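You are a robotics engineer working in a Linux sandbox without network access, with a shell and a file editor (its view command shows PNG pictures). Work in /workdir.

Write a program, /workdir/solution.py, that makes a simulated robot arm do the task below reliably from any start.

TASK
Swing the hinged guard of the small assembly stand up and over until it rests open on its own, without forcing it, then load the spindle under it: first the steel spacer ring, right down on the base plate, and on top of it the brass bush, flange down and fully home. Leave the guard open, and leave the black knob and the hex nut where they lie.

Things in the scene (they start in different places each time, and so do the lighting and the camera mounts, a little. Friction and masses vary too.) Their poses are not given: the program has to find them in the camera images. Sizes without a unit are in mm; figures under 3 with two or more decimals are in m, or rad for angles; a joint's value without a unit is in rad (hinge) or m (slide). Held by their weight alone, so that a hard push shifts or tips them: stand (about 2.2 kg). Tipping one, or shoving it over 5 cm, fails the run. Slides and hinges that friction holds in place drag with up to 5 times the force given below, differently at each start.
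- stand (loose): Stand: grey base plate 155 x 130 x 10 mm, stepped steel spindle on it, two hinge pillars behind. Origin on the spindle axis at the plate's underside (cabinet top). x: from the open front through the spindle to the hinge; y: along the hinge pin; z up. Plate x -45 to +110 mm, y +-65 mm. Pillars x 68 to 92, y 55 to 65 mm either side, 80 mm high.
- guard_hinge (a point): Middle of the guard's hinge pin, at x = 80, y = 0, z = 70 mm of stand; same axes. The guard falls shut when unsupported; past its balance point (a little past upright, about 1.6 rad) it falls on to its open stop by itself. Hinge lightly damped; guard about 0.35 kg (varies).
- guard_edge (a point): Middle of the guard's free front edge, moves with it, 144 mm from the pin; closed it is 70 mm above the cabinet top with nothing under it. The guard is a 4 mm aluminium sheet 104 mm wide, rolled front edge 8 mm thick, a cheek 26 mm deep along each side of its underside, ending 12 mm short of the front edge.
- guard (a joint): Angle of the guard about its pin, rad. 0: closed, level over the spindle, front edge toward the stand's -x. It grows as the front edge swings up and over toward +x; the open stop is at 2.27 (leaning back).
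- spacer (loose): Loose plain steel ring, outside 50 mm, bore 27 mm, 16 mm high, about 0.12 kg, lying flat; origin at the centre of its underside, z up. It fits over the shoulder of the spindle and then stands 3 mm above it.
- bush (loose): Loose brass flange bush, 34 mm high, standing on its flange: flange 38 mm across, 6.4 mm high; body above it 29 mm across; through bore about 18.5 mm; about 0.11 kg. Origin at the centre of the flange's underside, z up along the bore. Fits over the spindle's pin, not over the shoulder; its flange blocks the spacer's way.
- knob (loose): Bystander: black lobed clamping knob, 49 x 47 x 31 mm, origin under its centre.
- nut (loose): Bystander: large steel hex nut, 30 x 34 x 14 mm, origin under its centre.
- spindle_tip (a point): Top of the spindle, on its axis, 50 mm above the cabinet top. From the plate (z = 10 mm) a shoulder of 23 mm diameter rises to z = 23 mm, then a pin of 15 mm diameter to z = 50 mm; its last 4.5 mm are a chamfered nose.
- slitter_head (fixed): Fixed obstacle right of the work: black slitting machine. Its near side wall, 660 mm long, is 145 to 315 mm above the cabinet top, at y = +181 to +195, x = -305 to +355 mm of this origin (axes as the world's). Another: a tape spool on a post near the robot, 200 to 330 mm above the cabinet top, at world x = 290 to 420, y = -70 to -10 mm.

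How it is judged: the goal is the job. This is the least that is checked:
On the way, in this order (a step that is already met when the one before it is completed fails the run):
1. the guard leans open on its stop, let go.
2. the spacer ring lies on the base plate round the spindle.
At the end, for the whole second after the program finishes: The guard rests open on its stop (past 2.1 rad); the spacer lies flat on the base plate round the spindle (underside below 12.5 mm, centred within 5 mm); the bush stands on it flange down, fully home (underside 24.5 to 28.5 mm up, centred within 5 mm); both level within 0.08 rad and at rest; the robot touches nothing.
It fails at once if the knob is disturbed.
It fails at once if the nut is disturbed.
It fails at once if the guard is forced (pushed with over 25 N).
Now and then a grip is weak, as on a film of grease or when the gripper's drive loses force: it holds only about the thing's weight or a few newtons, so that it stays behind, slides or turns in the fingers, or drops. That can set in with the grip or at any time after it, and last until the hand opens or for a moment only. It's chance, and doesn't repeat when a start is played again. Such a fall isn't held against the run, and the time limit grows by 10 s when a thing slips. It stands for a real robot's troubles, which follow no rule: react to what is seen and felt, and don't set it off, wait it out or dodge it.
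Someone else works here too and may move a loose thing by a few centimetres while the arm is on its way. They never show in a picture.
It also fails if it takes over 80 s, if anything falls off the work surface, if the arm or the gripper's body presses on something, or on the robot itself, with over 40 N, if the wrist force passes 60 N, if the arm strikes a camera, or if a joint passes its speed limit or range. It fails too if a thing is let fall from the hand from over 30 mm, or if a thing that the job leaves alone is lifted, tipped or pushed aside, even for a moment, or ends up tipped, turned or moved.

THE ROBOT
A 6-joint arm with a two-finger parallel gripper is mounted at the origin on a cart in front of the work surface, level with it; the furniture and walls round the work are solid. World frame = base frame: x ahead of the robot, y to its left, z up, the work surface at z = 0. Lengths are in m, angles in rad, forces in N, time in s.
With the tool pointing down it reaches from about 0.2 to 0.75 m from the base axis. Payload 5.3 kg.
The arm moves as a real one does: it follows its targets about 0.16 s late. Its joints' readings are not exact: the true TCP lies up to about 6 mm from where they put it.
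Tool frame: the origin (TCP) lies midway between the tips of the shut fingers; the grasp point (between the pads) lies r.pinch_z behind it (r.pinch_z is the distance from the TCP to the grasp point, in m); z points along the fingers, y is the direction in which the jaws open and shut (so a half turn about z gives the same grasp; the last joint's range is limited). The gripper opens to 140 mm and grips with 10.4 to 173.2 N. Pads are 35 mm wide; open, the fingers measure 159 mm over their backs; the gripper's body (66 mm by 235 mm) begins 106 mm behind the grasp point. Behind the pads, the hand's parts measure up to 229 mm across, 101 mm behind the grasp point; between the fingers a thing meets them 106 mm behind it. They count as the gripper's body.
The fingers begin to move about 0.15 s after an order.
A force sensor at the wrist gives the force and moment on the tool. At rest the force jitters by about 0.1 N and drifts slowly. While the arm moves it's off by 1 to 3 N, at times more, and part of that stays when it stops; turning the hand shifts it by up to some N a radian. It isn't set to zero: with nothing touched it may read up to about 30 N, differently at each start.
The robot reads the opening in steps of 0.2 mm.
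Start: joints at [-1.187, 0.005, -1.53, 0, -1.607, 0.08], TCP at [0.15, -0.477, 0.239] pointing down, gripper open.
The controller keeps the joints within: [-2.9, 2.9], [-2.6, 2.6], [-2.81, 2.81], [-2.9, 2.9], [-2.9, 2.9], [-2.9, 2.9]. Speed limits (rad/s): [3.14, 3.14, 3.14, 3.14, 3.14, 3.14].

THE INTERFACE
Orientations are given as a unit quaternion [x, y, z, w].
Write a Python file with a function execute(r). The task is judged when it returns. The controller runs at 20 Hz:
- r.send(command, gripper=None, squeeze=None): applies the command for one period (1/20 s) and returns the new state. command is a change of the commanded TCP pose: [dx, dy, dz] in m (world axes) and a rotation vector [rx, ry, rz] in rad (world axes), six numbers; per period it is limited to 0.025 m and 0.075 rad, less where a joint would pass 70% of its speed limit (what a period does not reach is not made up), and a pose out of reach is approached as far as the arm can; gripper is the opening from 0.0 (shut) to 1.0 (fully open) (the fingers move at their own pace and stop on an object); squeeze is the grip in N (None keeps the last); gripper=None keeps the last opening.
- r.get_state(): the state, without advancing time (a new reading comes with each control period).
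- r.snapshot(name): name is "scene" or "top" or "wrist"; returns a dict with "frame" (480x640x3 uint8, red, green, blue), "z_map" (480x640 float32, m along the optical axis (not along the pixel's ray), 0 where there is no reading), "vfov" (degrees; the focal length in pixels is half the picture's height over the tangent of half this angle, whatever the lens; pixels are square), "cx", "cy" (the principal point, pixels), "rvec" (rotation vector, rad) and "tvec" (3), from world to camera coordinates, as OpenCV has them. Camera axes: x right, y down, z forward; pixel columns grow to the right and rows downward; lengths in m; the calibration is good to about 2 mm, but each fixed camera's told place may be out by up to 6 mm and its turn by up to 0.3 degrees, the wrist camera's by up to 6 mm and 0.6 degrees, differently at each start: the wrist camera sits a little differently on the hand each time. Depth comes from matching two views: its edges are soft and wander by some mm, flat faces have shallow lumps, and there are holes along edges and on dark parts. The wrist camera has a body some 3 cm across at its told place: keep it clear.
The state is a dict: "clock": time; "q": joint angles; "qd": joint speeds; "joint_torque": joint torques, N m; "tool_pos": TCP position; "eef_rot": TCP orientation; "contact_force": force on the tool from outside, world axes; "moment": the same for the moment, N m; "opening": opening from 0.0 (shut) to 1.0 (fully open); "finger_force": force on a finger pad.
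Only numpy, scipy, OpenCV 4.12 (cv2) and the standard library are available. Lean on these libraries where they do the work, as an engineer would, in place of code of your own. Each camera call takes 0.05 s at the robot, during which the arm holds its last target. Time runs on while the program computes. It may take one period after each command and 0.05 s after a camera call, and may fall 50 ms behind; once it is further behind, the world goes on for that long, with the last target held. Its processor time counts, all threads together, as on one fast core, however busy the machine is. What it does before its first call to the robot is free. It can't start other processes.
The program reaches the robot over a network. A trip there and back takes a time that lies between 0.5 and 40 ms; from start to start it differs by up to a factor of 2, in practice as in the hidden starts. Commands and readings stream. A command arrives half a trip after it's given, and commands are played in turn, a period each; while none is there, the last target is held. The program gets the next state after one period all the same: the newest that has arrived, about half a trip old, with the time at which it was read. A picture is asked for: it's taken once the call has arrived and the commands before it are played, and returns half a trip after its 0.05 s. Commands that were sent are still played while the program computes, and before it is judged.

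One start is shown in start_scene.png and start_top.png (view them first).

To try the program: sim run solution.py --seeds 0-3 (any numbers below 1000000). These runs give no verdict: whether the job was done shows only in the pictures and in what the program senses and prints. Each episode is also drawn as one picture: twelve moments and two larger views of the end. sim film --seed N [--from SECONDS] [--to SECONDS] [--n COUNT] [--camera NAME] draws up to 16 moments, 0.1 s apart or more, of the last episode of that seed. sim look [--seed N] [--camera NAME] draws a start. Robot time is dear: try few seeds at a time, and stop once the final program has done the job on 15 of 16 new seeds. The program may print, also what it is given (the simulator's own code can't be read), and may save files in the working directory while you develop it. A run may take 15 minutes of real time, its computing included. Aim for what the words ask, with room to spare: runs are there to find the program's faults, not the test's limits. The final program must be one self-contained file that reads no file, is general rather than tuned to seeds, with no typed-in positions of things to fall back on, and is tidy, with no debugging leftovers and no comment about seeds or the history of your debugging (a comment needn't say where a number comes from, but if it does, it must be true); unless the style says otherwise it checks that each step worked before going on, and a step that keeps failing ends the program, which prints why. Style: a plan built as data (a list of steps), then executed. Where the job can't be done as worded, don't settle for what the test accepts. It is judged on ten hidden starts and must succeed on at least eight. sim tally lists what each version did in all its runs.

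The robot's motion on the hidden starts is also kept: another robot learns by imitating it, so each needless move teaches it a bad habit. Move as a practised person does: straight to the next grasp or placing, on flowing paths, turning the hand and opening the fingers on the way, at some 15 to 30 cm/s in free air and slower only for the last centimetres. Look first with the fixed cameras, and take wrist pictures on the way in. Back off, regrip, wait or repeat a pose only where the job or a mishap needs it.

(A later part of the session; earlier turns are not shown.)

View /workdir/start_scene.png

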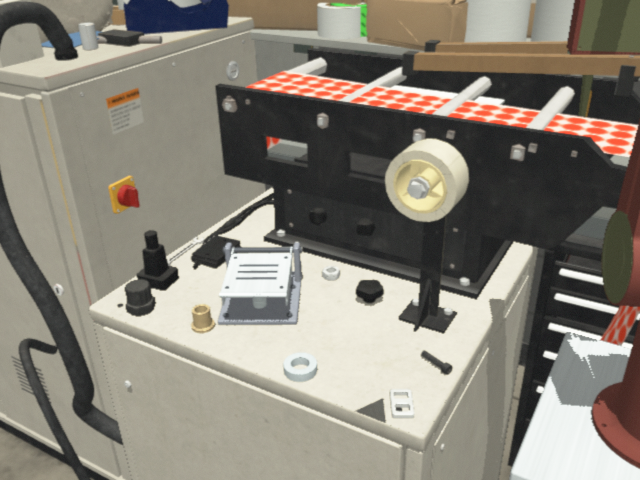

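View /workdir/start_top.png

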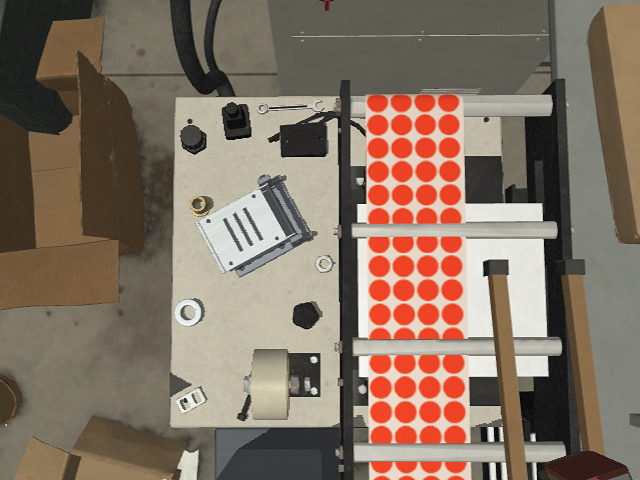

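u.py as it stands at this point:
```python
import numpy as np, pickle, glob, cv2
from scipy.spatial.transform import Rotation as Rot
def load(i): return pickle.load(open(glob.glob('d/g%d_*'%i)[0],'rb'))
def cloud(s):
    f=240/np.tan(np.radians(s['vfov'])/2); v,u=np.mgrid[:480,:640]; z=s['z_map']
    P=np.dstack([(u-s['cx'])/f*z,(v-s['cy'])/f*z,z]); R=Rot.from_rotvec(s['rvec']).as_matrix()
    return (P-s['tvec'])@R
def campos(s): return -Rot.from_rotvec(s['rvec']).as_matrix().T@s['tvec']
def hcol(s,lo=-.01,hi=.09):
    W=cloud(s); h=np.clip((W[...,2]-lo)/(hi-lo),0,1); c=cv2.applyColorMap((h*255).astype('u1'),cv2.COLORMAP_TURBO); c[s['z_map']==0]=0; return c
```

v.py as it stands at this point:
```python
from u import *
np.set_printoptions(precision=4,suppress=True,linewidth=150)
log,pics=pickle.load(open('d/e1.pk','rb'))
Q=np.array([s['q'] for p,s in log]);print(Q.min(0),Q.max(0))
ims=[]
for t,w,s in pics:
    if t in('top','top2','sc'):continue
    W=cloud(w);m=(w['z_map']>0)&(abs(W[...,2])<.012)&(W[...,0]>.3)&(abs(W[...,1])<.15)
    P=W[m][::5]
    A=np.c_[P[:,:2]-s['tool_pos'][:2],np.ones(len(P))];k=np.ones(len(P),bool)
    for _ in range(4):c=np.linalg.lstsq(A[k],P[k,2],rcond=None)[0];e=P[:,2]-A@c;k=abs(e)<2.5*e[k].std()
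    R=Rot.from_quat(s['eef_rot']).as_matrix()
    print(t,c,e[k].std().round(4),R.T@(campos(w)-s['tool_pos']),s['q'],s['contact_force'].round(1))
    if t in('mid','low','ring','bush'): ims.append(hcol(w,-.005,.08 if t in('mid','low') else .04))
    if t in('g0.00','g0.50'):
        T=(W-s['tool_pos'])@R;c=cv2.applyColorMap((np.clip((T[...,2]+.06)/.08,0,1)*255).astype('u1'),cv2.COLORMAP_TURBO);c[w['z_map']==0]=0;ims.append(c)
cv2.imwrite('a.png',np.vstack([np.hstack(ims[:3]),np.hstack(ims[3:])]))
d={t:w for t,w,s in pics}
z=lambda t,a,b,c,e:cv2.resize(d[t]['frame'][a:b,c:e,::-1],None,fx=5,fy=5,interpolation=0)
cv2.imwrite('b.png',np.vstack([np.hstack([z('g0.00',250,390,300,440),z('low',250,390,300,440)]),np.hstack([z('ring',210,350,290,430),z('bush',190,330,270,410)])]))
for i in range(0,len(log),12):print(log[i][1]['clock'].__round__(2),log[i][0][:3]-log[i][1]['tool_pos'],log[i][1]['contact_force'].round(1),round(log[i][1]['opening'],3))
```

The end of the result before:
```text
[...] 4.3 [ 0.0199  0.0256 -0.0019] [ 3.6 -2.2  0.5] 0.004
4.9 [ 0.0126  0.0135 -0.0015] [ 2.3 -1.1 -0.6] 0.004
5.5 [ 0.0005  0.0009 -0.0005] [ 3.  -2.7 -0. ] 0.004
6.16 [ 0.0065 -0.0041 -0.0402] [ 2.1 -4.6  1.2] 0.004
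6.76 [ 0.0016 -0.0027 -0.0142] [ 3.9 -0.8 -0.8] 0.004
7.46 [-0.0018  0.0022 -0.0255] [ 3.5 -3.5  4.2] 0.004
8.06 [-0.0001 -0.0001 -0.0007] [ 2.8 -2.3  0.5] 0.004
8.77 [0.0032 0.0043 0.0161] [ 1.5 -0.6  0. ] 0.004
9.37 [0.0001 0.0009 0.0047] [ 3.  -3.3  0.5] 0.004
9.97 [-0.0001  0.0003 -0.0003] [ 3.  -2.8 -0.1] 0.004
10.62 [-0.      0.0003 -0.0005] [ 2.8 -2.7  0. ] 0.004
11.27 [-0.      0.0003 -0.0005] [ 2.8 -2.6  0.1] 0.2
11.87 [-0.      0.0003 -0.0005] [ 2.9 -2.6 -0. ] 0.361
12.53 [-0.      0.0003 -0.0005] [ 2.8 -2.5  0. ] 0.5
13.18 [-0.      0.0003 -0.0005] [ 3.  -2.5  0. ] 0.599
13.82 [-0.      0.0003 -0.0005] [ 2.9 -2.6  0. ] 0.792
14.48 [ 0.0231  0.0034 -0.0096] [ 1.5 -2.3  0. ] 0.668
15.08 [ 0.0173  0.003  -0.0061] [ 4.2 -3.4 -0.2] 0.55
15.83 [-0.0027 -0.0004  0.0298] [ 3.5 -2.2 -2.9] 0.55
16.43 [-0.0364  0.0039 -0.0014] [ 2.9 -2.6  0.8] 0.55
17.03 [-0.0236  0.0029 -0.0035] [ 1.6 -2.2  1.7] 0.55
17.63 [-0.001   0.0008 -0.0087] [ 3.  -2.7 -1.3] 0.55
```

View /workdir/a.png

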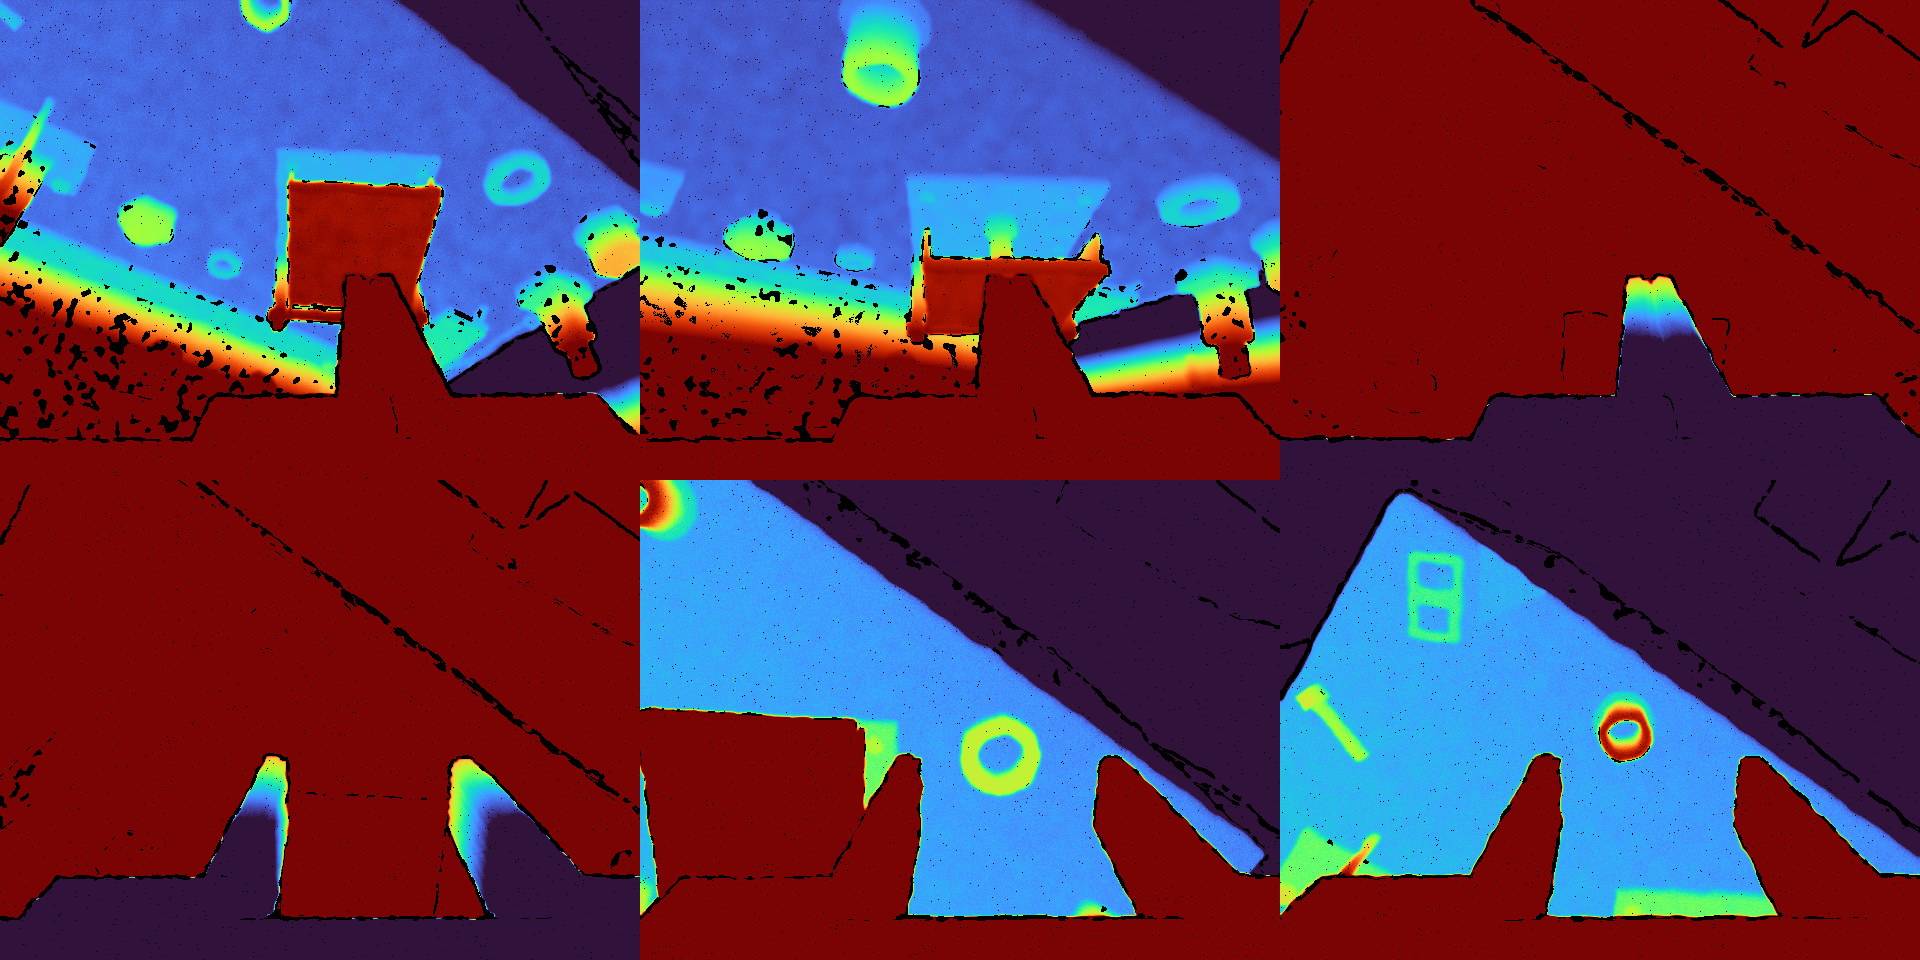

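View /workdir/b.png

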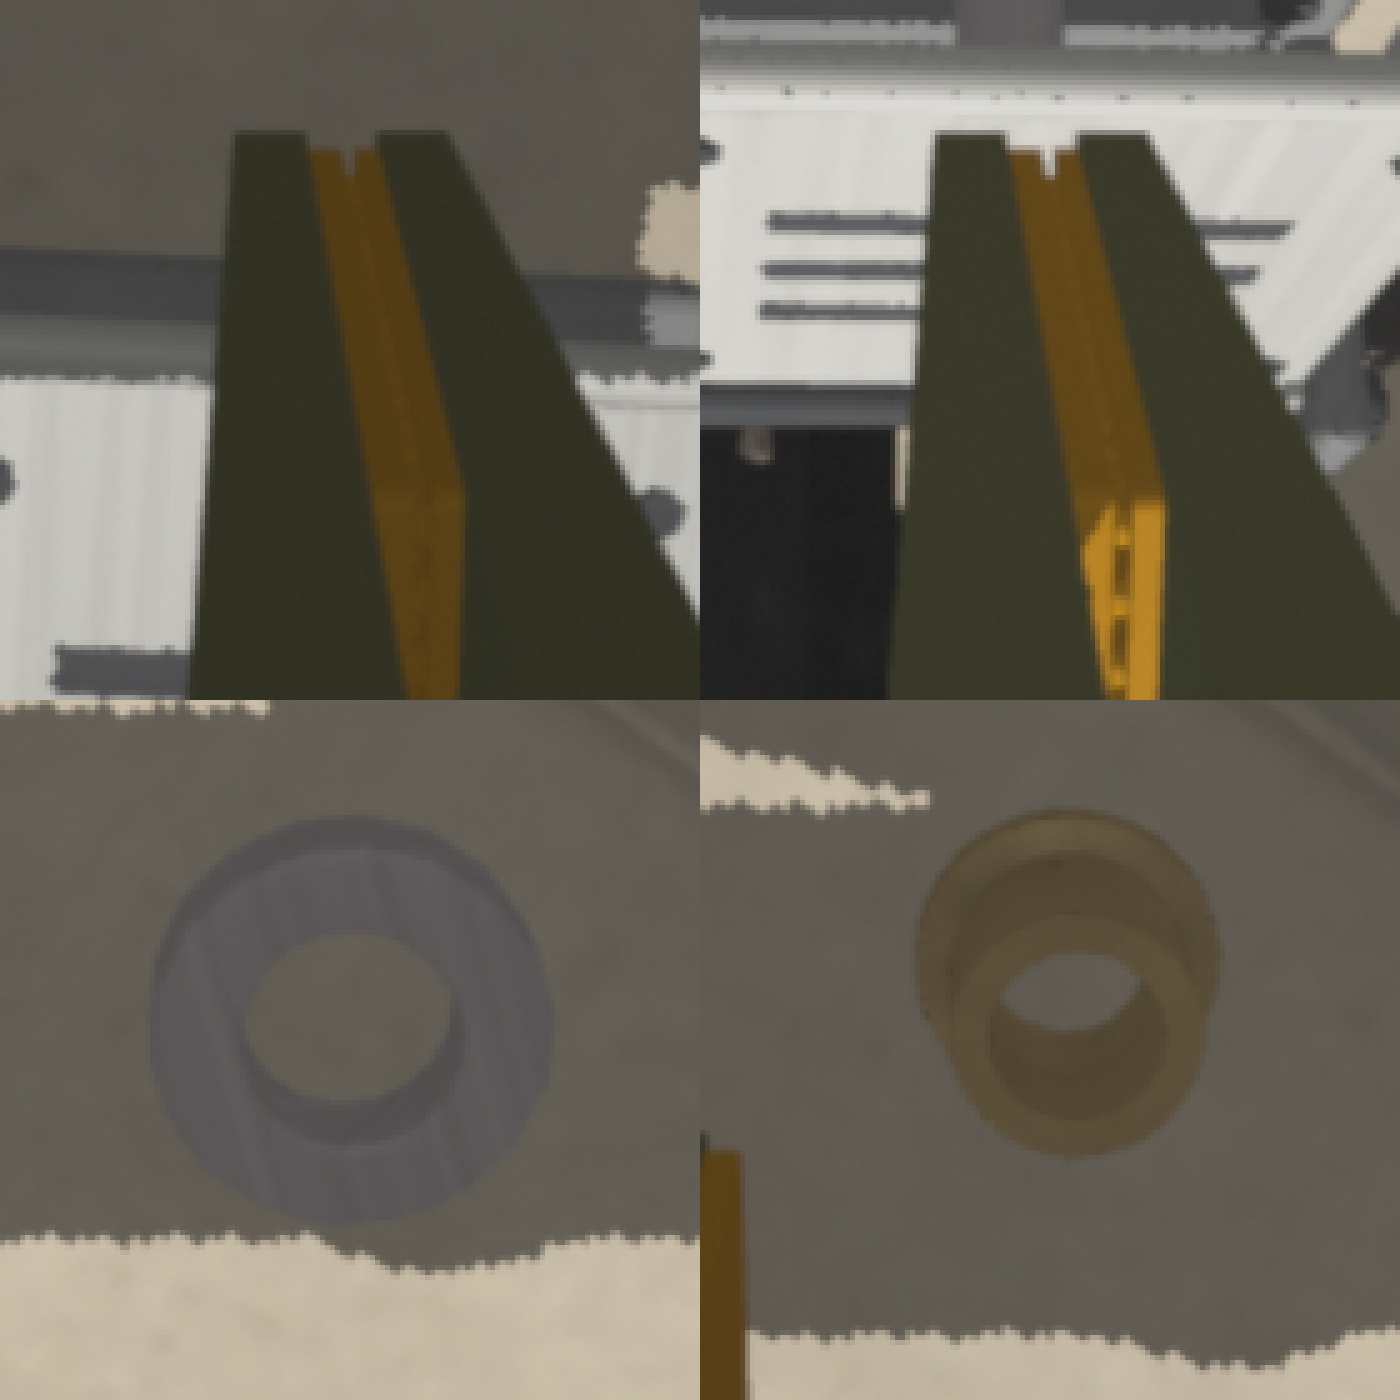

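```bash
cd /workdir; cat > v.py <<'E'
from u import *
np.set_printoptions(precision=2,suppress=True,linewidth=150)
log,pics=pickle.load(open('d/e1.pk','rb'))
D={t:(w,s) for t,w,s in pics}
w,s=D['g0.00'];R=Rot.from_quat(s['eef_rot']).as_matrix();T=(cloud(w)-s['tool_pos'])@R*1000
for v in range(280,395,10):print(v,T[v,350],T[v,int(385+(v-280)*.35)])
w,s=D['g0.80'];R=Rot.from_quat(s['eef_rot']).as_matrix();T=(cloud(w)-s['tool_pos'])@R*1000
# rectify right pad inner face
f=240/np.tan(np.radians(w['vfov'])/2);Rc=Rot.from_rotvec(w['rvec']).as_matrix()
def proj(P):
    c=(P/1000@R.T+s['tool_pos'])@Rc.T+w['tvec'];return (c[...,0]/c[...,2]*f+w['cx']).astype('f4'),(c[...,1]/c[...,2]*f+w['cy']).astype('f4')
print(np.median(T[330:370,515:535].reshape(-1,3),0),np.median(T[330:360,212:232].reshape(-1,3),0))
ims=[]
for y in(np.median(T[330:370,515:535,1]),np.median(T[330:360,212:232,1])):
    x,z=np.meshgrid(np.arange(-30,30,.1),np.arange(-70,15,.1));u,v=proj(np.dstack([x,x*0+y,z]));im=cv2.remap(w['frame'][...,::-1].copy(),u,v,1);im=cv2.convertScaleAbs(im,alpha=2)
    for k in range(0,600,100):cv2.line(im,(k,0),(k,850),(255,255,255))
    for k in range(0,850,100):cv2.line(im,(0,k),(600,k),(255,255,255))
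    ims.append(im)
w,s=D['g0.00'];R=Rot.from_quat(s['eef_rot']).as_matrix();T=(cloud(w)-s['tool_pos'])@R*1000;Rc=Rot.from_rotvec(w['rvec']).as_matrix()
x0=np.median(T[295:340,350:358,0]);print(x0)
y,z=np.meshgrid(np.arange(-30,30,.1),np.arange(-70,15,.1));u,v=proj(np.dstack([y*0+x0,y,z]));im=cv2.remap(w['frame'][...,::-1].copy(),u,v,1);im=cv2.convertScaleAbs(im,alpha=2)
for k in range(0,600,100):cv2.line(im,(k,0),(k,850),(255,255,255))
for k in range(0,850,100):cv2.line(im,(0,k),(600,k),(255,255,255))
cv2.imwrite('a.png',np.hstack(ims+[im]))
E
python3 v.py
```

View /workdir/a.png

```text
280 [16.6  -7.43 -7.43] [17.56  6.99 -9.86]
290 [ 17.32  -7.94 -20.2 ] [ 17.31   7.11 -20.13]
300 [ 17.16  -8.31 -29.73] [ 17.27   7.54 -29.93]
310 [ 17.31  -8.68 -39.09] [ 16.62   7.76 -37.54]
320 [ 17.88  -9.06 -48.53] [ 17.53   7.84 -47.75]
330 [ 17.83  -9.35 -55.94] [ 17.85   7.75 -55.93]
340 [ 18.06  -9.64 -63.29] [ 17.73   8.1  -62.63]
350 [ 17.98  -9.88 -69.53] [ 18.08   7.98 -69.68]
360 [ 17.86 -10.1  -75.25] [ 17.62   8.41 -74.79]
370 [ 17.66 -10.3  -80.42] [ 17.63   8.39 -80.33]
380 [ 17.48 -10.49 -85.28] [ 17.35   8.74 -85.03]
390 [ 17.62 -10.69 -90.32] [ 18.25   8.42 -91.26]
[  0.37  56.57 -37.56] [  5.08 -55.07 -41.9 ]
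17.75485005987538
```

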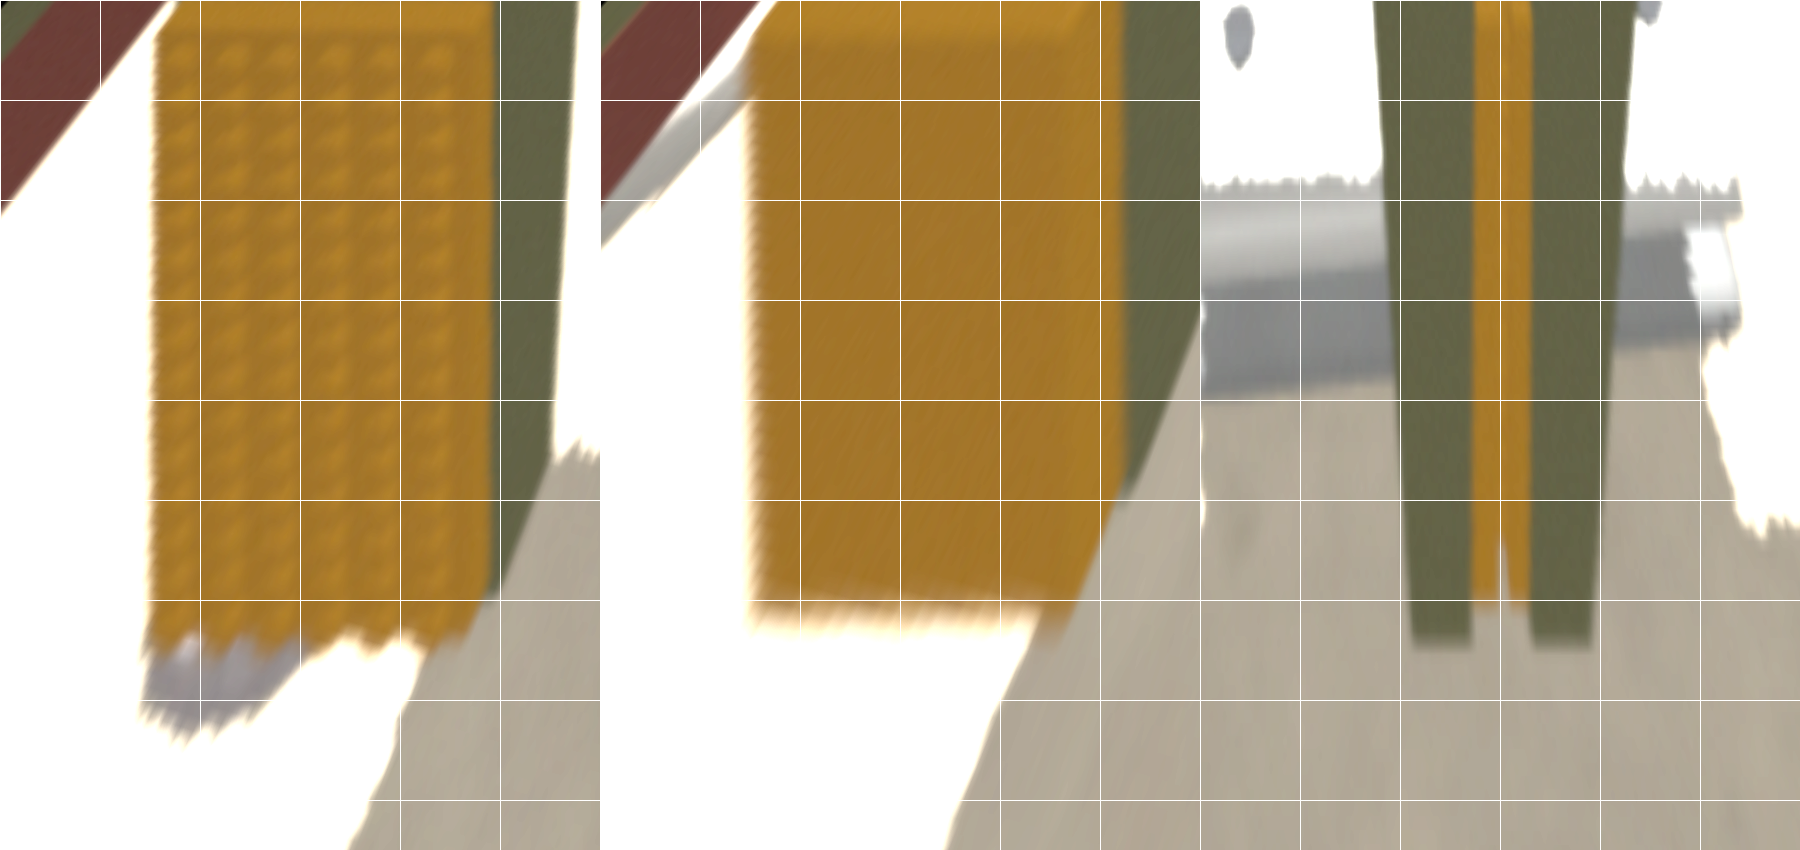

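```bash
cd /workdir; cat > p1.py <<'E'
"""Open the guard of the assembly stand, then load the spacer and the bush on its spindle.

The top camera finds things roughly; the wrist camera, calibrated on the robot's own
fingertips, finds them exactly on the way in. Lengths are in m, angles in rad, forces in N.
A hand pose is (x, y, z, yaw, tilt), with z measured from the cabinet top.
"""
from collections import namedtuple

import cv2
import numpy as np
from scipy.spatial.transform import Rotation

cv2.setNumThreads(1)

# Stand, in its own frame.
PLATE_X, PLATE_HALF_WIDTH, PLATE_TOP = (-0.045, 0.110), 0.065, 0.010
HINGE_X, HINGE_Z = 0.080, 0.070
GUARD_LENGTH, GUARD_HALF_WIDTH, GUARD_TOP = 0.144, 0.052, 0.072
GUARD_STOP = 2.27
SPINDLE_TOP = 0.050

# Parts. radius: where gripped; foot: widest radius; grip: fingertips above the underside;
# seat: height of the underside when home; entry: that height where the close fit begins.
Part = namedtuple("Part", "name radius bore foot height grip seat entry")
SPACER = Part("spacer", 0.025, 0.0135, 0.025, 0.016, 0.0035, 0.010, 0.023)
BUSH = Part("bush", 0.0145, 0.00925, 0.019, 0.034, 0.010, 0.026, 0.050)

# Hand.
STROKE = 0.140
FINGER_HALF_WIDTH, FINGER_THICKNESS = 0.0175, 0.013
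BODY_HALF_SIZE, BODY_START = (0.033, 0.118), 0.110

Stand = namedtuple("Stand", "xy yaw")
Sighting = namedtuple("Sighting", "base axis score")  # centre of the underside, bore direction


class StepFailed(Exception):
    """A step did not have its intended effect."""


def turn(angle):
    c, s = np.cos(angle), np.sin(angle)
    return np.array([[c, -s], [s, c]])


def wrap(angle):
    return (angle + np.pi) % (2 * np.pi) - np.pi


def in_world(stand, x, y, z):
    return np.r_[stand.xy + turn(stand.yaw) @ (x, y), z]


def fit_plane(points, tolerances):
    """Trimmed least squares for z = a x + b y + c, starting level at the median height."""
    design = np.c_[points[:, :2], np.ones(len(points))]
    plane = np.array([0.0, 0.0, np.median(points[:, 2])])
    for tolerance in tolerances:
        near = np.abs(design @ plane - points[:, 2]) < tolerance
        if near.sum() >= 10:
            plane = np.linalg.lstsq(design[near], points[near, 2], rcond=None)[0]
    return plane


def plane_normal(plane):
    normal = np.array([-plane[0], -plane[1], 1.0])
    return normal / np.linalg.norm(normal)


# ---------------------------------------------------------------- vision

class View:
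    """A picture with depth, and the pose of the camera that took it."""

    def __init__(self, shot):
        self.colour, self.depth = shot["frame"], shot["z_map"]
        self.focal = self.depth.shape[0] / 2 / np.tan(np.radians(shot["vfov"]) / 2)
        self.centre = np.array([shot["cx"], shot["cy"]])
        self.axes = Rotation.from_rotvec(np.array(shot["rvec"])).as_matrix().T
        self.eye = -self.axes @ shot["tvec"]

    def cloud(self, stride):
        depth = self.depth[::stride, ::stride]
        rows, cols = np.nonzero(depth)
        rays = np.c_[(np.c_[cols, rows] * stride - self.centre) / self.focal, np.ones(len(rows))]
        return (rays * depth[rows, cols, None]) @ self.axes.T + self.eye

    def sample(self, image, points, interpolation):
        """Image values where a 2-D array of points appears, and the points' own depths."""
        local = (points - self.eye) @ self.axes
        pixels = (local[..., :2] / local[..., 2:] * self.focal + self.centre).astype(np.float32)
        return cv2.remap(image, pixels, None, interpolation), local[..., 2]

    def surface(self, points):
        """What is really seen along the ray through each point (NaN without a reading)."""
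        seen, own = self.sample(self.depth, points, cv2.INTER_NEAREST)
        ratio = np.where(seen > 0, seen / own, np.nan)
        return self.eye + (points - self.eye) * ratio[..., None]

    def level(self, pivot):
        """Turn about the pivot and shift so the cabinet top is z = 0; returns where it was."""
        points = self.cloud(10)
        points = points[np.abs(points[:, 2]) < 0.02]
        if len(points) < 100:
            raise StepFailed("the cabinet top is not in view")
        plane = fit_plane(points - (*pivot[:2], 0), (0.006, 0.004, 0.003, 0.003))
        fix = Rotation.from_rotvec(np.cross(plane_normal(plane), (0, 0, 1))).as_matrix()
        self.axes = fix @ self.axes
        self.eye = fix @ (self.eye - pivot) + pivot - (0, 0, plane[2])
        return plane[2]


def square(half, cell):
    steps = np.arange(-round(half / cell), round(half / cell) + 1) * cell
    return np.meshgrid(steps, steps, indexing="ij")


def match_face(view, top, drop, near, reach, cell, size, shape, yaws=(0.0,)):
    """Search the depth image for a level face at height `top` that stands `drop` proud.

    shape(x, y) gives the masks of the face and of the lower ground round it, within `size`
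    of its origin. Returns the score (1 is perfect), position and yaw of the best match.
    """
    x, y = square(reach + size, cell)
    middle = top - drop / 2
    above = view.surface(np.dstack([x + near[0], y + near[1], np.full_like(x, middle)]))[..., 2] - middle
    field = np.clip(above / (drop / 2), -1, 1)
    field[np.isnan(above) | (above > 0.75 * drop + 0.004)] = 0  # hidden: says nothing
    field = field.astype(np.float32)
    x, y = square(size, cell)
    best = (-np.inf, None, None)
    for yaw in yaws:
        c, s = np.cos(yaw), np.sin(yaw)
        face, ground = shape(c * x + s * y, c * y - s * x)
        kernel = (face / face.sum() - ground / ground.sum()) / 2
        scores = cv2.matchTemplate(field, kernel.astype(np.float32), cv2.TM_CCORR)
        index = np.array(np.unravel_index(scores.argmax(), scores.shape))
        if scores.max() > best[0]:
            best = (float(scores.max()), near + (index - (scores.shape[0] - 1) / 2) * cell, yaw)
    return best


def fit_edges(view, points, normals, leverage, spans):
    """Slide a model's outline on to the colour edges of the picture.

    leverage[i, k] is how far parameter k moves outline point i along its normal. Returns
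    the parameters, each within its span, that put most of the outline on an edge.
    """
    pitch, count = 0.0002, 30
    offsets = np.arange(-count - 1, count + 2) * pitch
    lines = points[:, None] + offsets[None, :, None] * normals[:, None]
    profiles = view.sample(view.colour, lines, cv2.INTER_LINEAR)[0].astype(np.float32)
    profiles = cv2.GaussianBlur(profiles, (7, 1), 1.2)
    strength = np.linalg.norm(profiles[:, 2:] - profiles[:, :-2], axis=2)
    strength /= cv2.dilate(strength, np.ones((1, 15), np.uint8)) + 1.5
    rows = np.arange(len(points))
    best, spans = np.zeros(len(spans)), np.array(spans, float)
    for steps in (13, 7, 7):
        grid = np.meshgrid(*[np.linspace(-s, s, steps) for s in spans])
        trials = best + np.stack(grid, -1).reshape(-1, len(spans))
        columns = np.clip(np.rint(trials @ leverage.T / pitch).astype(int) + count, 0, 2 * count)
        best = trials[strength[rows, columns].sum(1).argmax()]
        spans *= 2 / (steps - 1)
    return best


def unhidden(view, points, margin=0.008):
    return ~(view.surface(points[None])[0, :, 2] > points[:, 2] + margin)


def guard_shape(x, y):
    y = np.abs(y)
    front = HINGE_X - GUARD_LENGTH - 0.004
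    sheet = (x > front) & (x < HINGE_X - 0.02) & (y < GUARD_HALF_WIDTH)
    pillars = (np.abs(x - HINGE_X) < 0.012) & (y > 0.050) & (y < PLATE_HALF_WIDTH)
    border = (x > front - 0.02) & (x < HINGE_X - 0.02) & (y < GUARD_HALF_WIDTH + 0.02)
    return sheet | pillars, border & ~sheet


def plate_shape(x, y):
    def within(margin):
        return (x > PLATE_X[0] - margin) & (x < 0.03) & (np.abs(y) < PLATE_HALF_WIDTH + margin)
    return within(0) & ~within(-0.012), within(0.010) & ~within(0)


def find_shut_stand(view, near, reach):
    """Rough pose of the stand, from its shut guard as the top camera sees it."""
    def search(near, reach, cell, yaws):
        return match_face(view, GUARD_TOP, 0.04, near, reach, cell, 0.115, guard_shape, yaws)
    _, xy, yaw = search(near, reach, 0.006, np.radians(np.arange(-180, 180, 10)))
    score, xy, yaw = search(xy, 0.02, 0.002, yaw + np.radians(np.arange(-8, 9, 2)))
    return Stand(xy, yaw) if score > 0.55 else None


def find_plate(view, prior):
    """Exact pose of the stand, from the front of its base plate in a wrist picture."""
    def search(near, reach, cell, yaws):
        return match_face(view, PLATE_TOP, 0.008, near, reach, cell, 0.095, plate_shape, yaws)
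    _, xy, yaw = search(prior.xy, 0.06, 0.004, prior.yaw + np.radians(np.arange(-24, 25, 4)))
    score, xy, yaw = search(xy, 0.009, 0.0015, yaw + np.radians(np.arange(-3, 3.1, 1.5)))
    if score < 0.3:
        return None
    outline = [(PLATE_X[0], y, z, -1, 0) for y in np.linspace(-0.058, 0.058, 30) for z in (0, PLATE_TOP)]
    outline += [(x, side * PLATE_HALF_WIDTH, PLATE_TOP, 0, side)
                for x in np.linspace(PLATE_X[0] + 0.006, 0.05, 36) for side in (-1, 1)]
    outline = np.array(outline)
    arms, normals = outline[:, :2] @ turn(yaw).T, outline[:, 3:] @ turn(yaw).T
    points = np.c_[xy + arms, outline[:, 2]]
    leverage = np.c_[normals, arms[:, 0] * normals[:, 1] - arms[:, 1] * normals[:, 0]]
    keep = unhidden(view, points)
    fix = fit_edges(view, points[keep], np.c_[normals, 0 * outline[:, 0]][keep], leverage[keep],
                    (0.003, 0.003, 0.03))
    return Stand(xy + fix[:2], yaw + fix[2])


def match_part(view, part, underside, near, reach, cell):
    def shape(x, y):
        r = np.hypot(x, y)
        return ((r > part.bore + 0.001) & (r < part.radius - 0.001),
                (r < part.bore - 0.003) | ((r > part.radius + 0.003) & (r < part.radius + 0.009)))
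    drop = 0.012 if cell < 0.002 else 0.8 * part.height
    return match_face(view, underside + part.height, drop, near, reach, cell, part.radius + 0.01, shape)[:2]


def find_part(view, part, undersides, near, reach):
    """Exact pose of an upright part in a wrist picture, tried at each height given."""
    matches = [(*match_part(view, part, z, near, reach, 0.0015), z) for z in undersides]
    score, xy, underside = max(matches, key=lambda match: match[0])
    if score < 0.5:
        return None
    angles = np.linspace(0, 2 * np.pi, 60, endpoint=False)
    spokes = np.c_[np.cos(angles), np.sin(angles), 0 * angles]
    top = np.r_[xy, underside + part.height]
    radii = part.bore + (part.radius - part.bore) * np.array([0.35, 0.5, 0.65])
    for _ in range(2):
        face = view.surface(top + radii[:, None, None] * spokes).reshape(-1, 3) - top
        face = face[np.abs(face[:, 2]) < 0.012]
        if len(face) < 40:
            return None
        plane = fit_plane(face, (0.008, 0.004, 0.002, 0.0015))
        top = top + (view.eye - top) * plane[2] / (view.eye - top)[2]
        axis = plane_normal(plane)
        spokes = spokes - np.outer(spokes @ axis, axis)
        spokes /= np.linalg.norm(spokes, axis=1, keepdims=True)
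        points, normals = top + np.r_[part.bore * spokes, part.radius * spokes], np.r_[spokes, spokes]
        keep = unhidden(view, points)
        top[:2] += fit_edges(view, points[keep], normals[keep], normals[keep, :2], (0.003, 0.003))
    return Sighting(top - part.height * axis, axis, score)


def fingertip_offset(view, tcp, tool_axes):
    """Where the shut fingertips appear in a wrist picture, relative to the TCP, in tool axes."""
    local = (view.cloud(3) - tcp) @ tool_axes
    x, y, z = local.T
    face = local[(np.abs(x - FINGER_HALF_WIDTH) < 0.010) & (np.abs(y) < 0.022) & (z > -0.06) & (z < -0.015)]
    if len(face) < 40:
        raise StepFailed("the fingers are not in the wrist picture")
    front, middle = np.median(face[:, 0]), np.mean(np.percentile(face[:, 1], (5, 95)))

    def on_face(y, z):
        y, z = np.broadcast_arrays(y, z)
        return tcp + np.stack([np.full(y.shape, front), y, z], -1) @ tool_axes.T

    pad_edges = on_face(middle + np.array([[-0.003], [0.003]]), np.linspace(-0.045, -0.015, 20)).reshape(-1, 3)
    middle += fit_edges(view, pad_edges, np.tile(tool_axes[:, 1], (40, 1)), np.ones((40, 1)), (0.002,))[0]
    z = np.arange(-0.020, 0.014, 0.00025)
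    strips = on_face(middle + np.array([-0.007, -0.006, -0.005, 0.005, 0.006, 0.007])[:, None], z)
    colour = view.sample(view.colour, strips, cv2.INTER_LINEAR)[0].astype(float)
    change = np.linalg.norm(colour - np.median(colour[:, :30], axis=1, keepdims=True), axis=2)
    ends = []
    for row in change:
        onset = np.argmax(row > 10)
        ends.append(z[np.argmax(row > max(10, row[onset:onset + 12].max() / 2))])
    return np.array([front - FINGER_HALF_WIDTH, middle, np.median(ends)])
E
cat > t.py <<'E'
from p1 import *
import u,time,pickle
np.set_printoptions(precision=4,suppress=True,linewidth=150)
for i in range(8):
    t=time.process_time();v=View(u.load(i)['top']);c=np.array([.55,0.]);fl=v.level(np.r_[c,0])
    print(i,round(fl,4),find_shut_stand(v,c,.3),[match_part(v,p,0,c,.3,.002) for p in(SPACER,BUSH)],time.process_time()-t)
log,pics=pickle.load(open('d/e1.pk','rb'))
s=u.load(3)['s'];v=View(u.load(3)['wrist']);R=Rotation.from_quat(s['eef_rot']).as_matrix();A=R.T@v.axes;E=R.T@(v.eye-s['tool_pos'])
for tag,w,s in pics:
    if tag in('top','top2','sc'):continue
    t=time.process_time();v=View(w);ta=v.axes@A.T;tcp=v.eye-ta@E
    if s['opening']<.01: off=fingertip_offset(v,tcp,ta);print('   off',off,time.process_time()-t)
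    v.eye=v.eye-ta@off;fl=v.level(tcp);t=time.process_time()
    print(tag,round(fl,4),find_plate(v,Stand(np.array([.578,.019]),-.96)),round(time.process_time()-t,3));t=time.process_time()
    for p,n in((SPACER,(.67,.12)),(BUSH,(.45,.12))):print('      ',p.name,find_part(v,p,[0],np.array(n),.06),round(time.process_time()-t,3));t=time.process_time()
E
OMP_NUM_THREADS=1 python3 t.py
```

```text
0 0.0015 Stand(xy=array([ 0.602, -0.01 ]), yaw=np.float64(-1.012290966156711)) [(0.6214545965194702, array([0.68 , 0.106])), (0.41675299406051636, array([ 0.446, -0.098]))] 0.045261734
1 -0.0017 Stand(xy=array([0.582, 0.016]), yaw=np.float64(-1.117010721276371)) [(0.6704012155532837, array([0.444, 0.11 ])), (0.4580441415309906, array([0.676, 0.116]))] 0.03642171799999999
2 -0.0043 Stand(xy=array([0.62 , 0.012]), yaw=np.float64(-0.8726646259971648)) [(0.5799486637115479, array([0.676, 0.116])), (0.40295183658599854, array([0.452, 0.124]))] 0.036047518
3 0.0046 Stand(xy=array([0.576, 0.022]), yaw=np.float64(-0.9424777960769379)) [(0.5348103642463684, array([ 0.474, -0.092])), (0.40927159786224365, array([ 0.578, -0.074]))] 0.038770159000000026
4 0.0003 Stand(xy=array([ 0.588, -0.004]), yaw=np.float64(-1.0471975511965976)) [(0.5954837203025818, array([0.438, 0.102])), (0.3815184533596039, array([ 0.46 , -0.098]))] 0.034977256999999984
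5 -0.0026 Stand(xy=array([0.572, 0.018]), yaw=np.float64(-0.9075712110370514)) [(0.5911648273468018, array([0.438, 0.126])), (0.4500957131385803, array([0.674, 0.114]))] 0.03603043699999997
6 0.004 Stand(xy=array([0.592, 0.026]), yaw=np.float64(-0.9424777960769379)) [(0.5657906532287598, array([ 0.448, -0.1  ])), (0.3874880373477936, array([ 0.45 , -0.098]))] 0.034713516
7 0.0008 Stand(xy=array([0.584, 0.004]), yaw=np.float64(-1.2217304763960306)) [(0.6245384812355042, array([0.48 , 0.122])), (0.4643439054489136, array([0.676, 0.106]))] 0.03758577899999993
   off [-0.0002  0.     -0.0047] 0.003394772000000046
hi 0.0011 Stand(xy=array([ 0.5984, -0.0062]), yaw=np.float64(-1.0197443424109696)) 0.015
       spacer Sighting(base=array([ 0.6801,  0.1081, -0.0001]), axis=array([-0.0173, -0.0116,  0.9998]), score=0.904757022857666) 0.003
       bush None 0.001
   off [-0.0002  0.0001 -0.0042] 0.002293341999999976
mid_moving 0.0011 Stand(xy=array([0.5874, 0.0155]), yaw=np.float64(-1.015299897966525)) 0.013
       spacer Sighting(base=array([ 0.6804,  0.1084, -0.0007]), axis=array([0.0101, 0.0014, 0.9999]), score=0.889633059501648) 0.003
       bush Sighting(base=array([ 0.4435,  0.1189, -0.0003]), axis=array([0.0298, 0.025 , 0.9992]), score=0.5827997922897339) 0.003
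   off [-0.0002  0.0001 -0.0039] 0.0022603519999999655
mid 0.0013 Stand(xy=array([0.5877, 0.0156]), yaw=np.float64(-1.0180776757443029)) 0.014
       spacer Sighting(base=array([ 0.6797,  0.1088, -0.0002]), axis=array([ 0.0264, -0.0096,  0.9996]), score=0.9142348766326904) 0.003
       bush Sighting(base=array([ 0.4453,  0.1186, -0.0006]), axis=array([-0.0167,  0.0448,  0.9989]), score=0.5058086514472961) 0.003
   off [-0.0002  0.0001 -0.0045] 0.002405472000000075
low 0.0006 Stand(xy=array([0.5888, 0.0159]), yaw=np.float64(-1.0181465034131065)) 0.015
       spacer Sighting(base=array([ 0.6829,  0.111 , -0.0002]), axis=array([ 0.0375, -0.0273,  0.9989]), score=0.7287108302116394) 0.003
       bush Sighting(base=array([ 0.4458,  0.1215, -0.0004]), axis=array([-0.0212, -0.0538,  0.9983]), score=0.8624041080474854) 0.003
   off [-0.0002  0.0001 -0.0042] 0.002394442000000052
g0.00 0.0001 Stand(xy=array([0.5869, 0.0151]), yaw=np.float64(-1.018470988670941)) 0.013
       spacer Sighting(base=array([ 0.6795,  0.1079, -0.0001]), axis=array([ 0.0111, -0.0049,  0.9999]), score=0.9315034747123718) 0.003
       bush Sighting(base=array([ 0.4437,  0.1169, -0.0011]), axis=array([0.0027, 0.0311, 0.9995]), score=0.8213999271392822) 0.003
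g0.20 0.0001 Stand(xy=array([0.5869, 0.0151]), yaw=np.float64(-1.0186332312998583)) 0.013
       spacer Sighting(base=array([ 0.6794,  0.1081, -0.0002]), axis=array([0.0023, 0.0003, 1.    ]), score=0.9233629703521729) 0.003
       bush Sighting(base=array([ 0.444 ,  0.1162, -0.0011]), axis=array([-0.0063,  0.0553,  0.9984]), score=0.7956951260566711) 0.003
g0.36 0.0001 Stand(xy=array([0.5779, 0.0144]), yaw=np.float64(-1.0164798367464398)) 0.013
       spacer Sighting(base=array([ 0.6794,  0.108 , -0.0003]), axis=array([ 0.0022, -0.0156,  0.9999]), score=0.697343111038208) 0.003
       bush Sighting(base=array([ 0.4444,  0.1168, -0.001 ]), axis=array([-0.0121,  0.0416,  0.9991]), score=0.8231232166290283) 0.003
g0.50 0.0001 Stand(xy=array([0.5893, 0.0168]), yaw=np.float64(-1.0231465034131066)) 0.013
       spacer None 0.001
       bush Sighting(base=array([ 0.4447,  0.1179, -0.0009]), axis=array([-0.0205,  0.007 ,  0.9998]), score=0.8251614570617676) 0.003
g0.60 0.0 Stand(xy=array([0.5868, 0.0149]), yaw=np.float64(-1.0125221201887473)) 0.013
       spacer None 0.001
       bush Sighting(base=array([ 0.4435,  0.1175, -0.0008]), axis=array([0.0142, 0.0156, 0.9998]), score=0.8294585943222046) 0.003
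g0.80 0.0001 Stand(xy=array([0.5868, 0.0151]), yaw=np.float64(-1.0164110090776362)) 0.013
       spacer None 0.001
       bush Sighting(base=array([ 0.444 ,  0.1172, -0.0009]), axis=array([-0.0001,  0.0304,  0.9995]), score=0.8268786668777466) 0.003
ring -0.0007 Stand(xy=array([0.5856, 0.0132]), yaw=np.float64(-1.0031465034131066)) 0.013
       spacer Sighting(base=array([0.6804, 0.1087, 0.    ]), axis=array([0.0009, 0.0059, 1.    ]), score=0.9562159776687622) 0.003
       bush None 0.001
bush -0.0001 Stand(xy=array([0.5859, 0.0141]), yaw=np.float64(-1.0193264421930215)) 0.013
       spacer None 0.001
       bush Sighting(base=array([ 0.4437,  0.1186, -0.0006]), axis=array([-0.0058, -0.0011,  1.    ]), score=0.856792688369751) 0.003
```

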